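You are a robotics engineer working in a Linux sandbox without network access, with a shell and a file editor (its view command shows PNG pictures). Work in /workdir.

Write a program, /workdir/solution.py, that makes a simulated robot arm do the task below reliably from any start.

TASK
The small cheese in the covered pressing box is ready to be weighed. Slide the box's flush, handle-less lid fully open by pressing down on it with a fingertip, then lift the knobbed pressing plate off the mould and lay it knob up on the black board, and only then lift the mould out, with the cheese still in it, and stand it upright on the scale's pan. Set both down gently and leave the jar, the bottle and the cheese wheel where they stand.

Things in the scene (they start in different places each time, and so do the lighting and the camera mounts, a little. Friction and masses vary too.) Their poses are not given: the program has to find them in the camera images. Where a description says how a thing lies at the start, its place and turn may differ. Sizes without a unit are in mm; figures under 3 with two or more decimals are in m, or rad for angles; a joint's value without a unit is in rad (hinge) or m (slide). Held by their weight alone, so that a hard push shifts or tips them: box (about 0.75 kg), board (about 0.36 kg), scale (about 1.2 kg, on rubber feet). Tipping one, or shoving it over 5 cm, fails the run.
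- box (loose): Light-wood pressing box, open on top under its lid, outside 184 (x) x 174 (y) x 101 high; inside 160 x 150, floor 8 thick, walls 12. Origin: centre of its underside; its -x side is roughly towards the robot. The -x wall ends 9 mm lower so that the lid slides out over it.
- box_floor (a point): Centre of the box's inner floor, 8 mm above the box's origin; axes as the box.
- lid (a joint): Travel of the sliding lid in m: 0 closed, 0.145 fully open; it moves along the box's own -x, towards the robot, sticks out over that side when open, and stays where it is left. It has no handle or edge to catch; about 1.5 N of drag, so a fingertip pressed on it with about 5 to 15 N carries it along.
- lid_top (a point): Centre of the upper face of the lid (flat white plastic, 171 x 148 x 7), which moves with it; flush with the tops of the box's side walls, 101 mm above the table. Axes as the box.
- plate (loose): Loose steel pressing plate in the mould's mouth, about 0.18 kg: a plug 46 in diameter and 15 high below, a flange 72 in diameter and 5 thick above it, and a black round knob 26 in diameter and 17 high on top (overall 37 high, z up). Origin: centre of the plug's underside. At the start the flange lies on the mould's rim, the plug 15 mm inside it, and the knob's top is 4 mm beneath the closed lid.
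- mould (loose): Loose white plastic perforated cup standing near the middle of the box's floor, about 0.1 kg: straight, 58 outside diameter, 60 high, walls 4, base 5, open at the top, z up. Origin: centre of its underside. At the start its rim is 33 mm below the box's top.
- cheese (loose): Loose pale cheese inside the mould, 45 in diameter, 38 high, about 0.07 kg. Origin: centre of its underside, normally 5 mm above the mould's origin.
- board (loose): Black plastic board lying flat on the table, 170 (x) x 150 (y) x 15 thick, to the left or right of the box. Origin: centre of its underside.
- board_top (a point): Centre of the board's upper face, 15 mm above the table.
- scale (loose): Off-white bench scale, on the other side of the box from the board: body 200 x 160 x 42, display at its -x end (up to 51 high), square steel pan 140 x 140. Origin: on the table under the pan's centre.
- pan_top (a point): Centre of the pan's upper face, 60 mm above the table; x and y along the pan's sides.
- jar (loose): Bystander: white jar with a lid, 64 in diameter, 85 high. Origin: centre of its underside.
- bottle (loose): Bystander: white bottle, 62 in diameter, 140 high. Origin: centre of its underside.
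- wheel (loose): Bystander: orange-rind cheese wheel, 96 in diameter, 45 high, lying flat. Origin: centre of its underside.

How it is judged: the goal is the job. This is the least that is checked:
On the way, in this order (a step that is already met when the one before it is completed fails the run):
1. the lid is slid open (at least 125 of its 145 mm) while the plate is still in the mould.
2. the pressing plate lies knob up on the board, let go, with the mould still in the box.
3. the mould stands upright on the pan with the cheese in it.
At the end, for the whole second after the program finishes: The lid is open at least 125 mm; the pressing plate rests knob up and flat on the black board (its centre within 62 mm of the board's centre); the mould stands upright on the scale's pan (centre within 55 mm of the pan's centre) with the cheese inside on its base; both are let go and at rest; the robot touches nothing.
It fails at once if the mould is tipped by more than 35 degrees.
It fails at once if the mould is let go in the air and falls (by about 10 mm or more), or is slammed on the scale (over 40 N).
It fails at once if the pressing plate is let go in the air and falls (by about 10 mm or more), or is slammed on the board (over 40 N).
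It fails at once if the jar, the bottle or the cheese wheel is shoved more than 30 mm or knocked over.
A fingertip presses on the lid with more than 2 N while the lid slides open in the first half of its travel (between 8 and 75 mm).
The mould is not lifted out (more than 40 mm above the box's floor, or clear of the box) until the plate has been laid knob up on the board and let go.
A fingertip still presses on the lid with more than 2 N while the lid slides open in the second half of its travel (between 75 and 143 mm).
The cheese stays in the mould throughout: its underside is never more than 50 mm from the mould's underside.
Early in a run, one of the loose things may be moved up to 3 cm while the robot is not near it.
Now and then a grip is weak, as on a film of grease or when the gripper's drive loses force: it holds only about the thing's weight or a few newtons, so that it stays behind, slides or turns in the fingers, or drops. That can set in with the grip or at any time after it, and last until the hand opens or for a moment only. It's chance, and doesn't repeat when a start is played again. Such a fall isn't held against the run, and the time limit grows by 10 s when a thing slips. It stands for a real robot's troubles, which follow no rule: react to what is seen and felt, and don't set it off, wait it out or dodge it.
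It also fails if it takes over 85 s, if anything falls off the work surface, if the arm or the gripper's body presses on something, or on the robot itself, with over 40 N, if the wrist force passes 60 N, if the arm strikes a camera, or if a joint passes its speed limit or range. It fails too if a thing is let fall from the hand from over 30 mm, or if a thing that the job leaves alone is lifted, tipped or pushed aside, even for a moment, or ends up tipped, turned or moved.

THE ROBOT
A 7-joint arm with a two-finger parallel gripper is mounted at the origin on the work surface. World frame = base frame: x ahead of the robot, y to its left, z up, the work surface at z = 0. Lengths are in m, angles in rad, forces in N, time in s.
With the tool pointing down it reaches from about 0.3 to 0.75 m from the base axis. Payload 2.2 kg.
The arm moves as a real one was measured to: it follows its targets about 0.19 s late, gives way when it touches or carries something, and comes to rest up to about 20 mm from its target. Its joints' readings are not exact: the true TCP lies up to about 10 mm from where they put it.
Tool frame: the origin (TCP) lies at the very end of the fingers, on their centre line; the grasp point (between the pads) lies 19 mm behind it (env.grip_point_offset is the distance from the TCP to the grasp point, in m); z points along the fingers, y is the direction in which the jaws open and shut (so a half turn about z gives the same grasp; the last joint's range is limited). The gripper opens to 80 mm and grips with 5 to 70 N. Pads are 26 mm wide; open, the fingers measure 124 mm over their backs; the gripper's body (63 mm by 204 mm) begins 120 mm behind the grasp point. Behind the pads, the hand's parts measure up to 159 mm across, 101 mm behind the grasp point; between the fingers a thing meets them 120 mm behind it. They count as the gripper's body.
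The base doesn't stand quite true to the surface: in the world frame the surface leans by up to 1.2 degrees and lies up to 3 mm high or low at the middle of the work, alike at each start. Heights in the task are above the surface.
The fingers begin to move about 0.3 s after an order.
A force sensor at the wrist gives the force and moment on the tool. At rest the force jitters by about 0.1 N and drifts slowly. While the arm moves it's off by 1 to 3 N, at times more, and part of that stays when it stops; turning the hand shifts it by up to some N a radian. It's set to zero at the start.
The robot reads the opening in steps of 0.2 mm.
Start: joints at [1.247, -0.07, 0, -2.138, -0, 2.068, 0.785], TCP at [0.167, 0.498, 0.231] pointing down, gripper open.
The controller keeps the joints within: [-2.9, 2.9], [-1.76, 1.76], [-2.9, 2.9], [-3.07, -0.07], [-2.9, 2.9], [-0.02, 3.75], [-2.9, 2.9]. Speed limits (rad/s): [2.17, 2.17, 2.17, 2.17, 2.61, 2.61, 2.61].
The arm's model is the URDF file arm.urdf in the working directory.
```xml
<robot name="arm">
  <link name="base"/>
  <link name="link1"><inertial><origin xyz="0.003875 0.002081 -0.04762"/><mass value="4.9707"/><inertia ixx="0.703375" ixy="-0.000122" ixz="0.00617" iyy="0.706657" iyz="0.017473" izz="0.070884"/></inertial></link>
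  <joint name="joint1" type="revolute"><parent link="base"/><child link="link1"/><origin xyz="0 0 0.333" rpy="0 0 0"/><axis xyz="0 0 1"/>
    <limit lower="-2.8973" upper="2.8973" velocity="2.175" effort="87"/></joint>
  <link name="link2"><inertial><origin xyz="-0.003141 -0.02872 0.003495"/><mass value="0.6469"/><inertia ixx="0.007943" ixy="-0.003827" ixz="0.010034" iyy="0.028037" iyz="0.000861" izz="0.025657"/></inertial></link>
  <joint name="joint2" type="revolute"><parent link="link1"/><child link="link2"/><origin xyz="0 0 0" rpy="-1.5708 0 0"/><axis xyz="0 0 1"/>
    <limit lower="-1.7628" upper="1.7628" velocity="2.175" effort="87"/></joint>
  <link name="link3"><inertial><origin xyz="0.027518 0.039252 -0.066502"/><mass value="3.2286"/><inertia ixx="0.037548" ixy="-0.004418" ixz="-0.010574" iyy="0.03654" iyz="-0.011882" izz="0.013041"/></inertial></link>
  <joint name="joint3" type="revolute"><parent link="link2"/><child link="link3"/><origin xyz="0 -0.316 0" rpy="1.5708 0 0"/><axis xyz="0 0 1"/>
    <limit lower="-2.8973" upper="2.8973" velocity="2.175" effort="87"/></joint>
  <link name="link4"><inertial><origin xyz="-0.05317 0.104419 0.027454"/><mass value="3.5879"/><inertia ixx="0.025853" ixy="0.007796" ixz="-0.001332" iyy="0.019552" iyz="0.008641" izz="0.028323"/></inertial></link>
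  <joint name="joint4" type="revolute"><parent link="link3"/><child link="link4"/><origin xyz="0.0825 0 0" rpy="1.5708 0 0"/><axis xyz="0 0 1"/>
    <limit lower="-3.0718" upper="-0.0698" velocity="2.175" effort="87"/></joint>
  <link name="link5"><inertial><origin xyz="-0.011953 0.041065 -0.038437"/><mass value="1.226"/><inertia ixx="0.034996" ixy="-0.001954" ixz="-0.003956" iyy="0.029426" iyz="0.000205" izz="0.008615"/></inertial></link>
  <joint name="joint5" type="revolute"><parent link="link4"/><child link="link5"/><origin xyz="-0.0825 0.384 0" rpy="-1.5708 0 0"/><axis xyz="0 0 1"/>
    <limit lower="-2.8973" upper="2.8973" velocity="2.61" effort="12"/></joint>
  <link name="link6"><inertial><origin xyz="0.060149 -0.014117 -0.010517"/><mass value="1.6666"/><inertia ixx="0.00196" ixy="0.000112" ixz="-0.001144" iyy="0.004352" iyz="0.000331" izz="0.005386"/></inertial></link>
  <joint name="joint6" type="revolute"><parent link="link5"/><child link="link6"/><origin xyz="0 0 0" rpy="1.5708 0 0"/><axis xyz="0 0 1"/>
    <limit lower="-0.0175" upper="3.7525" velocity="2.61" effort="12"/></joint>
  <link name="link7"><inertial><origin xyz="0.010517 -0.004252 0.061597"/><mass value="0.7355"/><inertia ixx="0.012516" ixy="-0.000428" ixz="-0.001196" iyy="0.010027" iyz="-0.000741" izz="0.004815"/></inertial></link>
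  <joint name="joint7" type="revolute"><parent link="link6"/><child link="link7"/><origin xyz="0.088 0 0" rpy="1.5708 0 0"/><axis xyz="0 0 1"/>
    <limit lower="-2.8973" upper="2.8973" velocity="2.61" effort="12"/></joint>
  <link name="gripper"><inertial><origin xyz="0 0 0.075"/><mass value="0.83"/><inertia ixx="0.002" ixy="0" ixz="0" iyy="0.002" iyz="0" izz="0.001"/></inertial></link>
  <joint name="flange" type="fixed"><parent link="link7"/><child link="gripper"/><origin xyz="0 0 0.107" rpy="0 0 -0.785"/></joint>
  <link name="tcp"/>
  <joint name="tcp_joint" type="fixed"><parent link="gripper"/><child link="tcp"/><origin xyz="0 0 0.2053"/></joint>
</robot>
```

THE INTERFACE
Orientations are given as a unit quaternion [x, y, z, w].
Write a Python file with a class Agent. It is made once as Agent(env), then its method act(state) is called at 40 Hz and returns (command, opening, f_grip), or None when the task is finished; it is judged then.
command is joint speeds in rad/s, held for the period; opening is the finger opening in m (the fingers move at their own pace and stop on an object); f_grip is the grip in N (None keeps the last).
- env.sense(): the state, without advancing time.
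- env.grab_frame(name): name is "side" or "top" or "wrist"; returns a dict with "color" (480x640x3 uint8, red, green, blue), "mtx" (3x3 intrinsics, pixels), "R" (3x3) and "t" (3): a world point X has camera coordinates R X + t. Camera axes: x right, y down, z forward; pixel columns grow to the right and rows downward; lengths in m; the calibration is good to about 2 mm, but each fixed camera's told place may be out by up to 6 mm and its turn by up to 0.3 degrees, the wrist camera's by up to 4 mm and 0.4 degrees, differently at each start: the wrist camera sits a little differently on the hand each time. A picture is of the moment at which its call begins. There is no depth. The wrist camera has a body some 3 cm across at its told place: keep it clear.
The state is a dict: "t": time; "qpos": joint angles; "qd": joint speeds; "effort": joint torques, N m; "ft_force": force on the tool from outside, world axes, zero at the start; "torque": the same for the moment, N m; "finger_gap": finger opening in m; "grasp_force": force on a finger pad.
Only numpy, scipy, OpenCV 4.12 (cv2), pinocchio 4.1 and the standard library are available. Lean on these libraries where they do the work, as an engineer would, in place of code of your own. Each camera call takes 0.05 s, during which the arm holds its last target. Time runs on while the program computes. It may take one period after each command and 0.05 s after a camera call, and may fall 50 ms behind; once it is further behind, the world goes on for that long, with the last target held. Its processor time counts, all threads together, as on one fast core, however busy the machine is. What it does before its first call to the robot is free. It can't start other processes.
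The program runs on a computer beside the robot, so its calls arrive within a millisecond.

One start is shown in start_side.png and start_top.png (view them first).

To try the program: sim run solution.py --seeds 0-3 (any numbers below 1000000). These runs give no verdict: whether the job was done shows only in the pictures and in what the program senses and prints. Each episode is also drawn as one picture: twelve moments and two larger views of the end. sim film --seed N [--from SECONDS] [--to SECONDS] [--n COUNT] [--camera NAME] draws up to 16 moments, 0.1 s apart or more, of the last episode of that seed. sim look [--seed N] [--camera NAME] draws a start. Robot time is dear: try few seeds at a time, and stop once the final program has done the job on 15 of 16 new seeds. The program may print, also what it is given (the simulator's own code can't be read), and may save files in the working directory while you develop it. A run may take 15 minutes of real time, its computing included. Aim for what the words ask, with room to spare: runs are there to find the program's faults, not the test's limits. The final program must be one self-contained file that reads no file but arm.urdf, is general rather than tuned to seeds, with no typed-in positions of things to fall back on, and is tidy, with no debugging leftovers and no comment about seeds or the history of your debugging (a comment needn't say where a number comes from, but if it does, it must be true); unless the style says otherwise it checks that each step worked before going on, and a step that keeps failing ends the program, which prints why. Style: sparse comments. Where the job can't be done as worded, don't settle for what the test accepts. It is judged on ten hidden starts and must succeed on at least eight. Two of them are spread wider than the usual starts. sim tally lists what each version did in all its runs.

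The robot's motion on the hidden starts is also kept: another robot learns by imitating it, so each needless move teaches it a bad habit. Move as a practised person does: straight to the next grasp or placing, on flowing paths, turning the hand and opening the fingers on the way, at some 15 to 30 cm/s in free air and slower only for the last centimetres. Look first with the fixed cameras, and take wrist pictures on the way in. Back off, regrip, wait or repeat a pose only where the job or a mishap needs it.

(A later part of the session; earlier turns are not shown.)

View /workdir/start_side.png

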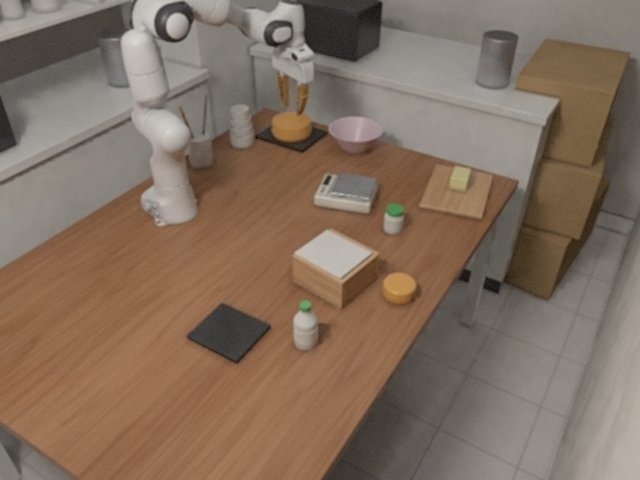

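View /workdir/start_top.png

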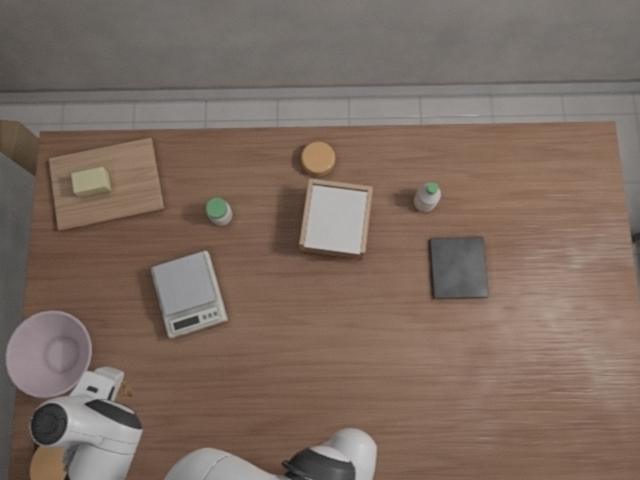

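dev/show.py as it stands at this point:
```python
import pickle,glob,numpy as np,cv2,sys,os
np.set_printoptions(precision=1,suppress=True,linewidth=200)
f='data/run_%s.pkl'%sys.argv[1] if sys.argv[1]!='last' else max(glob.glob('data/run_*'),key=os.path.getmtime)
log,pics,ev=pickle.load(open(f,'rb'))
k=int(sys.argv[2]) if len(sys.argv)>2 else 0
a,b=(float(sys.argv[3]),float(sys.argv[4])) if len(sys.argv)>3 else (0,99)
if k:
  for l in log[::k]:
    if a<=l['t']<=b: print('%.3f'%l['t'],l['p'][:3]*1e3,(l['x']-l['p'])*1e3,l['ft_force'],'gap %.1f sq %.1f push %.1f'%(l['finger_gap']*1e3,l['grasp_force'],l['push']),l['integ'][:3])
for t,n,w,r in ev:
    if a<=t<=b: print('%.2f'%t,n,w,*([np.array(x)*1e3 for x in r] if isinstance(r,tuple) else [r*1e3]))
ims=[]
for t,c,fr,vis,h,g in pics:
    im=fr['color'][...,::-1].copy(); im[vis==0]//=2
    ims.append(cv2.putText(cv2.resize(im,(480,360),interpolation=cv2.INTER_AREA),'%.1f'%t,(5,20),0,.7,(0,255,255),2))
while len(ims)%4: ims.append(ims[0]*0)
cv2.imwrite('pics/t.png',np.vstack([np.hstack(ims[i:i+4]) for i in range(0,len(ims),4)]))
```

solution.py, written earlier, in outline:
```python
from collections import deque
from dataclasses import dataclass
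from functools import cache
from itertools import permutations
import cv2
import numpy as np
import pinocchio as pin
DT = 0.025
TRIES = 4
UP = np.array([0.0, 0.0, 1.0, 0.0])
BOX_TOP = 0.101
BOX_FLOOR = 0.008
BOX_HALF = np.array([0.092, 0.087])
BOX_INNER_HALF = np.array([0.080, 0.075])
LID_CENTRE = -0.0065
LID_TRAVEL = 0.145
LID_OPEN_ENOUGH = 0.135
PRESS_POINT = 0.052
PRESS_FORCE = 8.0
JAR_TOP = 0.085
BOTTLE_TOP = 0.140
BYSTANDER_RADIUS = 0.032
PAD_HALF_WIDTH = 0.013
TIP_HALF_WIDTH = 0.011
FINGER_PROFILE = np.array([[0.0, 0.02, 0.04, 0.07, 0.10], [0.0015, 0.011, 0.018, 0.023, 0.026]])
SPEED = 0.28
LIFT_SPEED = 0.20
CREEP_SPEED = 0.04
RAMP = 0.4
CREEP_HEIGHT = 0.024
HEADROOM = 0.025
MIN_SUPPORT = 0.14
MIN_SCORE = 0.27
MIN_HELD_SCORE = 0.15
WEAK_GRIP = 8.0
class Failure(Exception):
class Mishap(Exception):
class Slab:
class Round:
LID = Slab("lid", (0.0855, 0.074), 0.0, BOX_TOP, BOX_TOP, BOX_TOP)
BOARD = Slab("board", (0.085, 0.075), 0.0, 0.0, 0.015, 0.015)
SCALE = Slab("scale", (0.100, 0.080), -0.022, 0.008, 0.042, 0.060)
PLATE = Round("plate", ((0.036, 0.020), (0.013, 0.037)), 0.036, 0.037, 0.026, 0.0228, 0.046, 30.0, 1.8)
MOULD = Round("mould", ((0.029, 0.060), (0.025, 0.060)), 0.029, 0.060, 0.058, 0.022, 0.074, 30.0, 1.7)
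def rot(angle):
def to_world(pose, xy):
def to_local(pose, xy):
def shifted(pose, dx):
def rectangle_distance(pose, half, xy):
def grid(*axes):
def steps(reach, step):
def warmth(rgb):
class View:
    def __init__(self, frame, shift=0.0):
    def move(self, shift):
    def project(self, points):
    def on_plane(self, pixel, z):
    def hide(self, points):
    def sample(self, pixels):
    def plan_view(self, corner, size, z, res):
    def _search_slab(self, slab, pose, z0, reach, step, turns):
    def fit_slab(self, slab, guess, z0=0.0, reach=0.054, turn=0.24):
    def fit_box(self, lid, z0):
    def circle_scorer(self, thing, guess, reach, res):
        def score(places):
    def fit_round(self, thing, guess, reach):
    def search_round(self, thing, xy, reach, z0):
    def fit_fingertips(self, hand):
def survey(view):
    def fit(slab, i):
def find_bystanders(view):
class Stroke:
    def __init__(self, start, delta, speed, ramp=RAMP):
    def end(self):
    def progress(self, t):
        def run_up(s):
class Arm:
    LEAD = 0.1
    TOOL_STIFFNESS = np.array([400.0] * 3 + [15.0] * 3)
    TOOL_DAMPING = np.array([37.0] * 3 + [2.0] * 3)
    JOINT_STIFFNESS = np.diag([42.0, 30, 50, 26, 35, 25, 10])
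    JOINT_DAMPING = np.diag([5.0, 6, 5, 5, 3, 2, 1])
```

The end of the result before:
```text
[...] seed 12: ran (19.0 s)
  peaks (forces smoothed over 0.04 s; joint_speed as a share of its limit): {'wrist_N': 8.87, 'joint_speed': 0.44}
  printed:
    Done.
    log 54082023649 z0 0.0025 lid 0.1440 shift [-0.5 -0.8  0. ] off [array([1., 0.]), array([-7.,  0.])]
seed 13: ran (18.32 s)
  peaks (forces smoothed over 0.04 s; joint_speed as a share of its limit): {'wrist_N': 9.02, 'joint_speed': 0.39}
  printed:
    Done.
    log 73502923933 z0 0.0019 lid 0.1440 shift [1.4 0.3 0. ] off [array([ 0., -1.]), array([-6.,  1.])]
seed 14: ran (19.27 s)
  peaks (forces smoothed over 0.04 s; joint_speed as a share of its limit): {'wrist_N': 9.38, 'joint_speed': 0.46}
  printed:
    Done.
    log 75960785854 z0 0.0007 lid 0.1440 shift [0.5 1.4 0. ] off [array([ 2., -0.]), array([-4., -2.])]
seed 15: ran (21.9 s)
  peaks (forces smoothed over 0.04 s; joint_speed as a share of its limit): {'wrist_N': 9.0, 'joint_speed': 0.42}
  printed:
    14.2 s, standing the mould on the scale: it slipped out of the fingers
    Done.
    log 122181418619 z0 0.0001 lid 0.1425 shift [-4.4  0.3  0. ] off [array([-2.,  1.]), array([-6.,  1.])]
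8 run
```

```bash
cd /workdir; python3 dev/show.py 122181418619 2 12.6 17
```

View /workdir/pics/t.png

```text
12.650 [ 561.6 -101.3  100. ] [-0.2 -0.1 -0.   3.1] [ 1.2 -3.9  0.5] gap 74.0 sq 0.0 push 0.0 [-0.6  0.   1.5]
12.700 [ 561.  -102.3   90.4] [-0.  -0.2 -0.3  3.1] [ 1.5 -2.8 -1. ] gap 74.0 sq 0.0 push 0.0 [-0.6  0.   1.5]
12.750 [ 560.8 -102.5   80.4] [-0.2 -0.1 -0.3  2.8] [ 1.8 -1.8  0.4] gap 74.0 sq 0.0 push 0.0 [-0.6  0.   1.5]
12.800 [ 560.7 -102.7   70.4] [-0.1  0.1 -0.2  2.9] [ 1.2 -2.2 -0.6] gap 74.0 sq 0.0 push 0.0 [-0.6  0.   1.6]
12.850 [ 560.9 -102.9   60.6] [-0.   0.3  0.   2.8] [ 1.4 -2.3 -1.5] gap 74.0 sq 0.0 push 0.0 [-0.6  0.   1.6]
12.900 [ 561.2 -103.3   51.5] [0.2 0.6 0.3 2.8] [ 1.3 -3.4 -1.8] gap 74.0 sq 0.0 push 0.0 [-0.6 -0.   1.5]
12.950 [ 561.5 -103.8   43.8] [0.4 0.9 0.5 2.6] [ 2.4 -3.4 -1.9] gap 74.0 sq 0.0 push 0.0 [-0.6 -0.1  1.5]
13.000 [ 561.9 -104.3   37.8] [0.5 1.2 0.5 2.3] [ 2.1 -3.4 -0.9] gap 74.0 sq 0.0 push 0.0 [-0.6 -0.2  1.5]
13.050 [ 562.1 -104.7   33.6] [0.6 1.4 0.5 2.4] [ 1.3 -1.1  2.2] gap 74.0 sq 1.4 push 0.0 [-0.7 -0.2  1.4]
13.100 [ 562.2 -104.8   30.3] [1.2 1.7 2.3 2.9] [ 0.9 -0.3  3.9] gap 74.0 sq 2.0 push 0.0 [-0.7 -0.4  1.3]
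13.200 [ 562.2 -104.8   30.1] [1.2 1.8 2.5 2.9] [ 0.2 -0.4  3.4] gap 74.0 sq 1.5 push 0.0 [-0.8 -0.5  1.2]
13.250 [ 562.2 -104.8   30.1] [1.2 1.8 2.5 2.9] [ 0.3 -0.6  3.6] gap 74.0 sq 1.5 push 0.0 [-0.9 -0.6  1. ]
13.300 [ 562.2 -104.8   30.1] [1.2 1.8 2.6 2.9] [ 0.5 -0.4  3.4] gap 74.0 sq 1.5 push 0.0 [-1.  -0.7  0.8]
13.350 [ 562.2 -104.8   30.1] [1.2 1.8 2.6 2.8] [ 0.1 -0.7  3.2] gap 74.0 sq 1.5 push 0.0 [-1.1 -0.9  0.6]
13.400 [ 562.2 -104.8   30.1] [1.2 1.8 2.6 2.9] [ 0.8 -1.5  1.9] gap 73.2 sq 0.8 push 0.0 [-1.2 -1.   0.4]
13.450 [ 562.2 -104.8   30.1] [1.1 1.6 2.4 2.6] [ 1.2 -3.1  0.3] gap 69.9 sq 0.0 push 0.0 [-1.2 -1.1  0.3]
13.500 [ 562.2 -104.8   30.1] [0.6 1.2 1.9 1.9] [ 1.  -2.6 -0.4] gap 65.5 sq 0.0 push 0.0 [-1.3 -1.2  0.1]
13.550 [ 562.2 -104.8   30.1] [0.2 0.7 1.2 1.1] [ 0.7 -2.8  0.5] gap 60.8 sq 0.7 push 0.0 [-1.3 -1.2  0. ]
13.600 [ 562.2 -104.8   30.1] [-0.2  0.6  0.6  0.8] [ 1.  -3.4  2.4] gap 55.9 sq 9.5 push 0.0 [-1.3 -1.3 -0. ]
13.650 [ 562.2 -104.8   30.1] [-0.2  0.5  0.6  0.7] [ 0.7 -2.4  4. ] gap 54.8 sq 30.0 push 1.7 [-1.3 -1.3 -0.1]
13.750 [ 562.2 -104.8   30.1] [-0.2  0.5  0.6  0.6] [ 0.9 -2.4  3.9] gap 54.8 sq 30.0 push 1.7 [-1.3 -1.4 -0.1]
13.800 [ 562.2 -104.8   30.1] [-0.2  0.5  0.6  0.7] [ 1.9 -2.8  1.3] gap 55.4 sq 16.6 push 1.7 [-1.3 -1.4 -0.1]
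13.850 [ 562.2 -104.8   30.2] [-0.2  0.5  0.5  0.6] [ 1.4 -2.9 -0.5] gap 56.2 sq 3.2 push 1.7 [-1.2 -1.4 -0.2]
13.900 [ 562.2 -104.8   31.2] [-0.2  0.4  0.1  0.6] [ 1.  -2.6 -1.1] gap 56.4 sq 2.2 push 1.7 [-1.2 -1.5 -0.2]
13.950 [ 562.2 -104.8   33.5] [-0.2  0.5 -0.4  0.6] [ 1.  -2.3 -1.4] gap 56.4 sq 2.1 push 1.7 [-1.2 -1.5 -0.2]
14.000 [ 562.2 -104.8   37.6] [-0.3  0.4 -0.9  0.5] [ 0.4 -2.8 -1.2] gap 56.4 sq 2.1 push 1.7 [-1.2 -1.5 -0.1]
14.050 [ 562.2 -104.8   43.5] [-0.2  0.2 -1.4  0.2] [ 0.5 -2.6 -1.3] gap 56.2 sq 2.1 push 1.7 [-1.2 -1.5 -0. ]
14.100 [ 562.2 -104.8   51.2] [ 0.  -0.1 -1.6 -0.1] [ 0.6 -2.9 -2.8] gap 56.2 sq 2.1 push 1.7 [-1.2 -1.5  0.1]
14.150 [ 562.2 -104.8   70.1] [ 0.7 -0.7 -1.3 -1.1] [ 1.8 -2.6 -1.6] gap 56.1 sq 2.1 push 1.7 [-1.2 -1.5  0.2]
14.250 [ 562.2 -104.8   80.5] [ 0.9 -0.9 -1.  -1.3] [ 1.9 -4.9  1. ] gap 46.9 sq 0.0 push 0.0 [-1.3 -1.4  0.3]
14.300 [ 562.2 -104.8   90.2] [ 1.2 -0.9 -0.1 -1.3] [ 2.8 -3.5 -0.2] gap 44.3 sq 0.0 push 0.0 [-1.4 -1.4  0.3]
14.350 [ 562.2 -104.8   99.9] [ 0.9 -0.8  0.1 -1.3] [ 3.2 -2.3  1.4] gap 43.5 sq 0.0 push 0.0 [-1.4 -1.3  0.3]
14.400 [ 562.2 -104.8  108.5] [-0.1 -0.6 -0.3 -1.4] [ 1.7 -2.6  1.6] gap 43.2 sq 0.0 push 0.0 [-1.4 -1.3  0.3]
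14.450 [ 562.2 -104.8  114.8] [-1.1 -0.4 -1.  -1.3] [ 1.3 -1.8  2.4] gap 43.0 sq 0.0 push 0.0 [-1.4 -1.2  0.4]
14.500 [ 562.2 -104.8  118.2] [-1.9 -0.3 -1.7 -1.3] [ 0.9 -3.   1.6] gap 43.0 sq 0.0 push 0.0 [-1.3 -1.2  0.5]
14.550 [ 562.2 -104.8  119.3] [-2.  -0.2 -2.1 -1.3] [ 1.2 -3.   0.8] gap 43.7 sq 0.0 push 0.0 [-1.1 -1.2  0.6]
14.600 [ 562.2 -104.8  119.3] [-2.  -0.2 -2.2 -1.3] [ 1.4 -3.1 -0.1] gap 47.1 sq 0.0 push 0.0 [-1.  -1.2  0.8]
14.650 [ 562.2 -104.8  119.3] [-2.  -0.3 -2.1 -1.3] [ 1.6 -2.7 -0.1] gap 51.5 sq 0.0 push 0.0 [-0.8 -1.2  0.9]
14.700 [ 562.2 -104.8  119.3] [-2.  -0.2 -2.1 -1.3] [ 1.  -2.6  0.3] gap 56.2 sq 0.0 push 0.0 [-0.7 -1.2  1.1]
14.750 [ 562.2 -104.8  119.3] [-1.9 -0.3 -2.1 -1.3] [ 1.2 -3.1  0. ] gap 61.1 sq 0.0 push 0.0 [-0.6 -1.1  1.2]
14.800 [ 562.2 -104.8  119.3] [-1.8 -0.3 -2.  -1.3] [ 1.3 -2.8  0.2] gap 66.2 sq 0.0 push 0.0 [-0.4 -1.1  1.4]
14.900 [ 562.2 -104.8  119.3] [-1.  -0.4 -1.3 -1.3] [ 1.1 -2.9 -0.1] gap 72.9 sq 0.0 push 0.0 [-0.4 -1.1  1.5]
15.000 [ 562.2 -104.8  119.3] [-0.8 -0.5 -1.2 -1.4] [ 1.5 -3.   0.2] gap 73.8 sq 0.0 push 0.0 [-0.3 -1.1  1.5]
15.050 [ 562.2 -104.8  118.8] [-0.6 -0.5 -0.8 -1.4] [ 0.9 -3.1  0.7] gap 74.0 sq 0.0 push 0.0 [-0.2 -1.   1.6]
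15.100 [ 562.1 -105.   117.3] [ 0.4 -0.5  0.  -1.3] [ 2.1 -3.2  1.7] gap 74.0 sq 0.0 push 0.0 [-0.3 -1.   1.6]
15.150 [ 562.1 -105.2  114.1] [ 1.3 -0.5  0.7 -1.4] [ 2.  -2.9  1.4] gap 74.0 sq 0.0 push 0.0 [-0.3 -1.   1.6]
15.200 [ 562.  -105.5  109.1] [ 1.7 -0.5  1.  -1.8] [ 2.3 -2.8  0.7] gap 74.0 sq 0.0 push 0.0 [-0.5 -0.9  1.5]
15.250 [ 561.9 -105.9  102.3] [ 1.5 -0.4  1.  -2. ] [ 1.6 -2.7  1.9] gap 74.0 sq 0.0 push 0.0 [-0.6 -0.9  1.4]
15.300 [ 561.9 -106.3   93.8] [ 1.1 -0.4  0.9 -2.1] [ 2.  -3.9  0.6] gap 74.0 sq 0.0 push 0.0 [-0.7 -0.9  1.4]
15.350 [ 561.8 -106.7   84.3] [ 0.4 -0.4  0.5 -2.3] [ 0.9 -3.   1.5] gap 74.0 sq 0.0 push 0.0 [-0.7 -0.8  1.3]
15.400 [ 561.8 -106.9   74.3] [-0.3 -0.3  0.1 -2.7] [ 1.8 -3.2  2.2] gap 74.0 sq 0.0 push 0.0 [-0.7 -0.8  1.3]
15.450 [ 561.7 -107.1   64.4] [-0.5 -0.2 -0.2 -2.9] [ 1.3 -3.   1.7] gap 74.0 sq 0.0 push 0.0 [-0.6 -0.8  1.3]
15.500 [ 561.7 -107.1   54.9] [-0.6 -0.1 -0.3 -2.8] [ 0.6 -2.8 -0.2] gap 74.0 sq 0.0 push 0.0 [-0.6 -0.8  1.3]
15.550 [ 561.7 -107.1   46.6] [-0.3 -0.2 -0.3 -2.8] [ 0.2 -1.7  4.7] gap 74.0 sq 2.5 push 0.0 [-0.6 -0.8  1.4]
15.600 [ 561.7 -107.1   39.9] [ 1.2  0.3  1.5 -1.6] [ 1.5 -0.3  3.2] gap 74.0 sq 1.4 push 0.0 [-0.6 -0.8  1.3]
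15.650 [ 561.7 -107.1   35. ] [ 2.2  0.7  3.5 -0.5] [0.4 0.2 2.9] gap 74.0 sq 1.9 push 0.0 [-0.8 -0.8  1.1]
15.700 [ 561.7 -107.1   32. ] [2.7 0.9 5.3 0.1] [ 1.3 -0.1  3.7] gap 74.0 sq 1.9 push 0.0 [-1.  -0.9  0.8]
15.750 [ 561.7 -107.1   30.5] [2.7 1.1 6.6 0.3] [ 1.4 -0.3  3.9] gap 74.0 sq 1.7 push 0.0 [-1.1 -1.   0.3]
15.800 [ 561.7 -107.1   30.1] [2.7 1.1 6.9 0.3] [ 1.1 -0.3  4.5] gap 74.0 sq 1.8 push 0.0 [-1.3 -1.  -0.2]
15.850 [ 561.7 -107.1   30.1] [2.5 1.1 6.8 0.2] [ 2.  -0.2  5.4] gap 74.0 sq 2.0 push 0.0 [-1.5 -1.1 -0.6]
15.900 [ 564.1 -106.    37.8] [-0.1  0.  -1.1  0.2] [ 2.3 -0.3  5.1] gap 74.0 sq 2.0 push 0.0 [-1.5 -1.1 -0.6]
16.000 [ 564.1 -106.    37.8] [ 0.1  0.1 -1.1  0.4] [ 1.1 -1.2  5. ] gap 74.0 sq 1.8 push 0.0 [-1.5 -1.1 -0.5]
16.050 [ 564.1 -106.    37.8] [ 0.4  0.  -0.8  0.5] [ 1.  -0.4  3.7] gap 74.0 sq 1.5 push 0.0 [-1.5 -1.1 -0.4]
16.100 [ 564.1 -106.    37.8] [ 0.4  0.  -0.8  0.4] [ 0.6 -0.4  3.7] gap 74.0 sq 1.6 push 0.0 [-1.6 -1.1 -0.4]
16.150 [ 564.1 -106.    37.8] [ 0.4  0.  -0.8  0.4] [ 0.8 -0.4  3.6] gap 74.0 sq 1.6 push 0.0 [-1.6 -1.1 -0.3]
16.200 [ 564.1 -106.    37.8] [ 0.4  0.  -0.9  0.4] [ 0.7 -0.5  3.6] gap 74.0 sq 1.6 push 0.0 [-1.6 -1.1 -0.3]
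16.250 [ 564.1 -106.    37.8] [ 0.4  0.1 -0.8  0.5] [ 1.4 -2.7  0.3] gap 71.9 sq 0.1 push 0.0 [-1.7 -1.1 -0.2]
16.300 [ 564.1 -106.    37.8] [ 0.3  0.1 -0.9  0.5] [ 1.3 -2.7 -0.3] gap 67.8 sq 0.0 push 0.0 [-1.7 -1.1 -0.1]
16.350 [ 564.1 -106.    37.8] [ 0.   0.  -1.1  0.4] [ 1.4 -2.8  0. ] gap 63.1 sq 0.0 push 0.0 [-1.7 -1.1 -0.1]
16.400 [ 564.1 -106.    37.8] [-0.   0.1 -1.2  0.5] [ 1.1 -2.6  0.1] gap 58.4 sq 0.0 push 0.0 [-1.7 -1.1  0. ]
16.450 [ 564.1 -106.    37.8] [-0.1  0.1 -1.2  0.3] [ 1.1 -3.   0.1] gap 54.4 sq 30.1 push 0.0 [-1.7 -1.1  0.1]
16.550 [ 564.1 -106.    37.8] [-0.1  0.1 -1.3  0.3] [ 1.1 -3.2  0.3] gap 54.4 sq 30.0 push 1.7 [-1.7 -1.2  0.2]
16.600 [ 564.1 -106.    37.8] [-0.1  0.1 -1.2  0.3] [ 0.7 -3.4  0.3] gap 54.4 sq 30.0 push 1.7 [-1.7 -1.2  0.3]
16.650 [ 564.1 -106.    37.8] [-0.1  0.1 -1.3  0.3] [ 1.4 -3.1  0.1] gap 54.4 sq 30.0 push 1.7 [-1.7 -1.2  0.4]
16.700 [ 564.1 -106.    38.3] [-0.7  0.2 -1.5  0.3] [ 1.5 -3.2 -1.7] gap 54.4 sq 30.0 push 1.7 [-1.6 -1.2  0.5]
16.750 [ 564.1 -106.    39.9] [-2.   0.4 -2.1  0.4] [ 0.7 -2.4 -2.6] gap 54.4 sq 30.0 push 1.7 [-1.5 -1.2  0.6]
16.800 [ 564.1 -106.    43. ] [-2.7  0.6 -2.6  0.4] [ 1.2 -3.1 -3.1] gap 54.4 sq 30.0 push 1.7 [-1.3 -1.2  0.8]
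16.850 [ 564.1 -106.    48. ] [-2.6  0.6 -2.8  0.3] [ 1.  -3.4 -3.2] gap 54.4 sq 30.0 push 1.7 [-1.2 -1.3  1. ]
16.900 [ 564.1 -106.    54.9] [-1.7  0.4 -2.7  0.3] [ 0.4 -3.  -3.5] gap 54.4 sq 30.0 push 1.7 [-1.  -1.3  1.2]
16.950 [ 564.1 -106.    63.3] [-0.4  0.2 -2.3  0.3] [ 0.6 -3.6 -2.2] gap 54.4 sq 30.0 push 1.7 [-1.  -1.3  1.3]
12.62 fit_round mould [ 562.2 -104.8    5.1] 770.6055
13.15 fit_slab scale [ 616.5 -321.   175. ] [313.8 216.2]
13.70 in_hand mould [-0.2  0.4 22.6] 330.63113
14.20 in_hand mould [-0.2  0.4 47.6] 366.63995
14.88 fit_round mould [ 561.2 -107.1    6.6] 790.8414
14.95 fit_round mould [ 561.7 -107.1    8.1] 801.76624
15.97 fit_slab scale [ 616.4 -320.7  190. ] [312.7 219.6]
16.52 in_hand mould [-2.7  0.7 28.4] 334.68704
```

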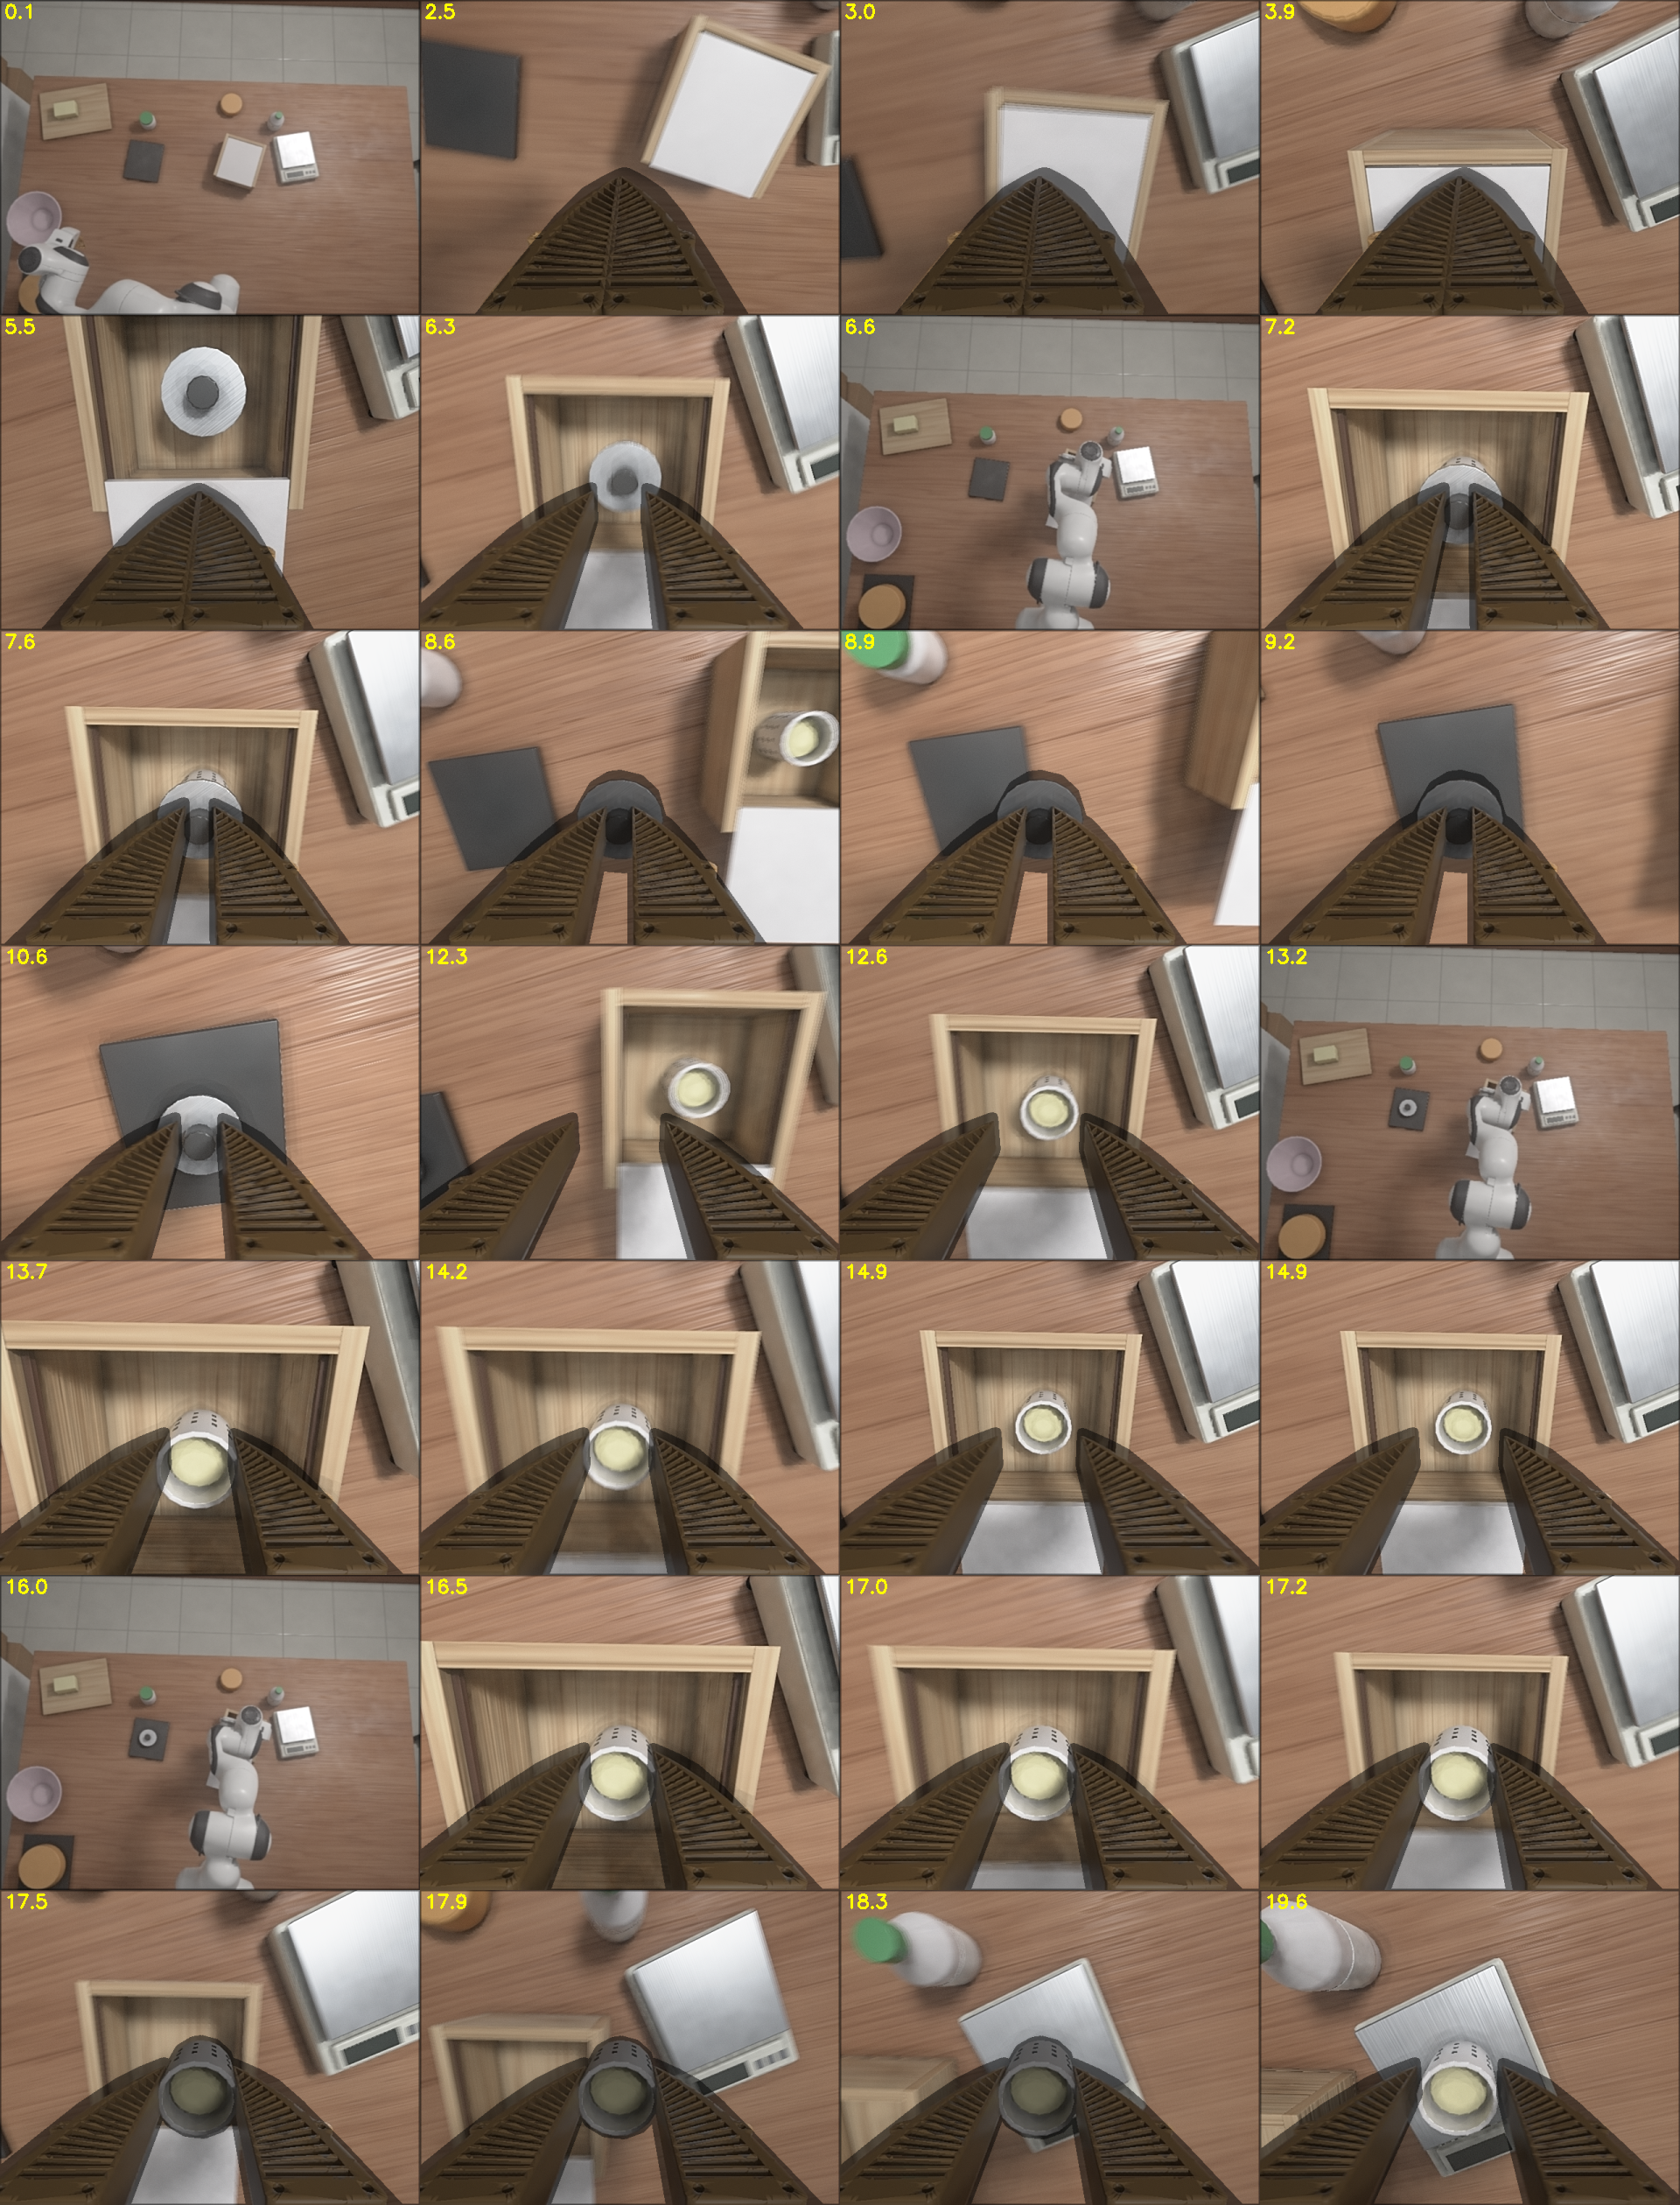

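```bash
cd /workdir; cat > dev/chk.py <<'E'
import sys; sys.path.insert(0,'/workdir')
from solution import *
import pickle,glob,os
np.set_printoptions(precision=1,suppress=True,linewidth=220)
for f in sorted(glob.glob('data/run_*'),key=os.path.getmtime):
    log,pics,ev=pickle.load(open(f,'rb'))
    box=[e[3][0] for e in ev if e[1]=='fit_box'][0]
    m=[e[3][0] for e in ev if e[1]=='fit_round' and e[2]=='mould' and e[3][0][2]<.03]
    g=lambda k:np.array([l[k] for l in log]); t,x,sq,op,gap,F=g('t'),g('x'),g('grasp_force'),g('op'),g('finger_gap'),g('ft_force')
    k=(op>.06)&(gap>.068)&(t>3); kp=(abs(op-.046)<.001)&(gap>.04)&(t<8)
    held=[(e[2][0],round(float(e[3][1]),2)) for e in ev if e[1]=='in_hand']
    sup=min(e[3][1].min() for e in ev if e[1]=='fit_slab')
    sl=(g('push')<-1)
    print(f[9:-4],'mould off',to_local(box,m[-1][:2])*1e3 if m else None,'yaw %.2f'%(x[-1,3]-box[2]),'sq open m %.1f p %.1f'%(sq[k].max(),sq[kp].max()),'held',[min(s for n,s in held if n==c) for c in 'pm' if any(n==c for n,s in held)],'sup %.2f'%sup,'rel',[round(float(e[3][1]),2) for e in ev if e[1]=='fit_round'],'press %.1f..%.1f'%(F[sl,2][8:].min(),F[sl,2].max()),'err %.1f'%(1e3*np.linalg.norm((x-g('p'))[:,:3],axis=1).max()))
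    if len(sys.argv)>1 and sys.argv[1] in f:
        for i in np.where(k&(sq>.3))[0][::3]: print(t[i],to_local(box,x[i,:2])*1e3,x[i,2]*1e3)
E
python3 dev/chk.py 122181418619
```

```text
996830235005 mould off [-1.7 -3.7] yaw -0.00 sq open m 3.3 p 0.0 held [0.18, 0.24] sup 0.26 rel [0.82, 0.66, 0.46, 0.66, 0.88, 0.58] press 5.5..9.3 err 4.3
19601738045 mould off [-8.6  9. ] yaw -0.00 sq open m 0.0 p 0.0 held [0.15, 0.23] sup 0.22 rel [0.84, 0.69, 0.42, 0.66, 0.84, 0.42] press 6.7..9.9 err 4.1
20117512118 mould off [4.6 7.7] yaw 0.00 sq open m 0.0 p 0.0 held [0.21, 0.34] sup 0.26 rel [0.72, 0.65, 0.44, 0.42, 0.8, 0.39] press 6.1..9.5 err 4.0
20722603440 mould off [ 7. -1.] yaw -0.00 sq open m 0.0 p 0.0 held [0.18, 0.24] sup 0.24 rel [0.86, 0.67, 0.45, 0.81, 0.87, 0.5] press 5.1..9.6 err 3.8
54082023649 mould off [-2.9 -2.2] yaw 0.00 sq open m 0.0 p 0.0 held [0.23, 0.3] sup 0.24 rel [0.81, 0.65, 0.43, 0.86, 0.78, 0.45] press 6.1..9.9 err 4.5
73502923933 mould off [-8.3  9.3] yaw 0.00 sq open m 0.0 p 0.0 held [0.24, 0.31] sup 0.22 rel [0.76, 0.68, 0.47, 0.22, 0.58, 0.82, 0.45] press 5.5..10.2 err 3.4
75960785854 mould off [0.8 2.5] yaw 0.00 sq open m 0.0 p 0.0 held [0.16, 0.27] sup 0.27 rel [0.7, 0.5, 0.3, 0.49, 0.76, 0.49] press 6.5..10.0 err 4.3
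122181418619 mould off [ 1.1 -6.1] yaw 0.01 sq open m 3.2 p 0.0 held [0.17, 0.3] sup 0.20 rel [0.79, 0.58, 0.31, 0.56, 0.77, 0.79, 0.8, 0.53] press 5.8..9.9 err 7.5
13.025 [ 1.  -2.2] 35.955018530161645
15.575 [ 1.5 -6.1] 43.37911756655055
15.65 [ 3.1 -4.9] 38.49112151797291
15.725 [ 3.5 -4.5] 37.0645045036328
15.8 [ 3.5 -4.5] 37.022382029115896
15.875 [ 3.2 -4.5] 36.79384661377688
```

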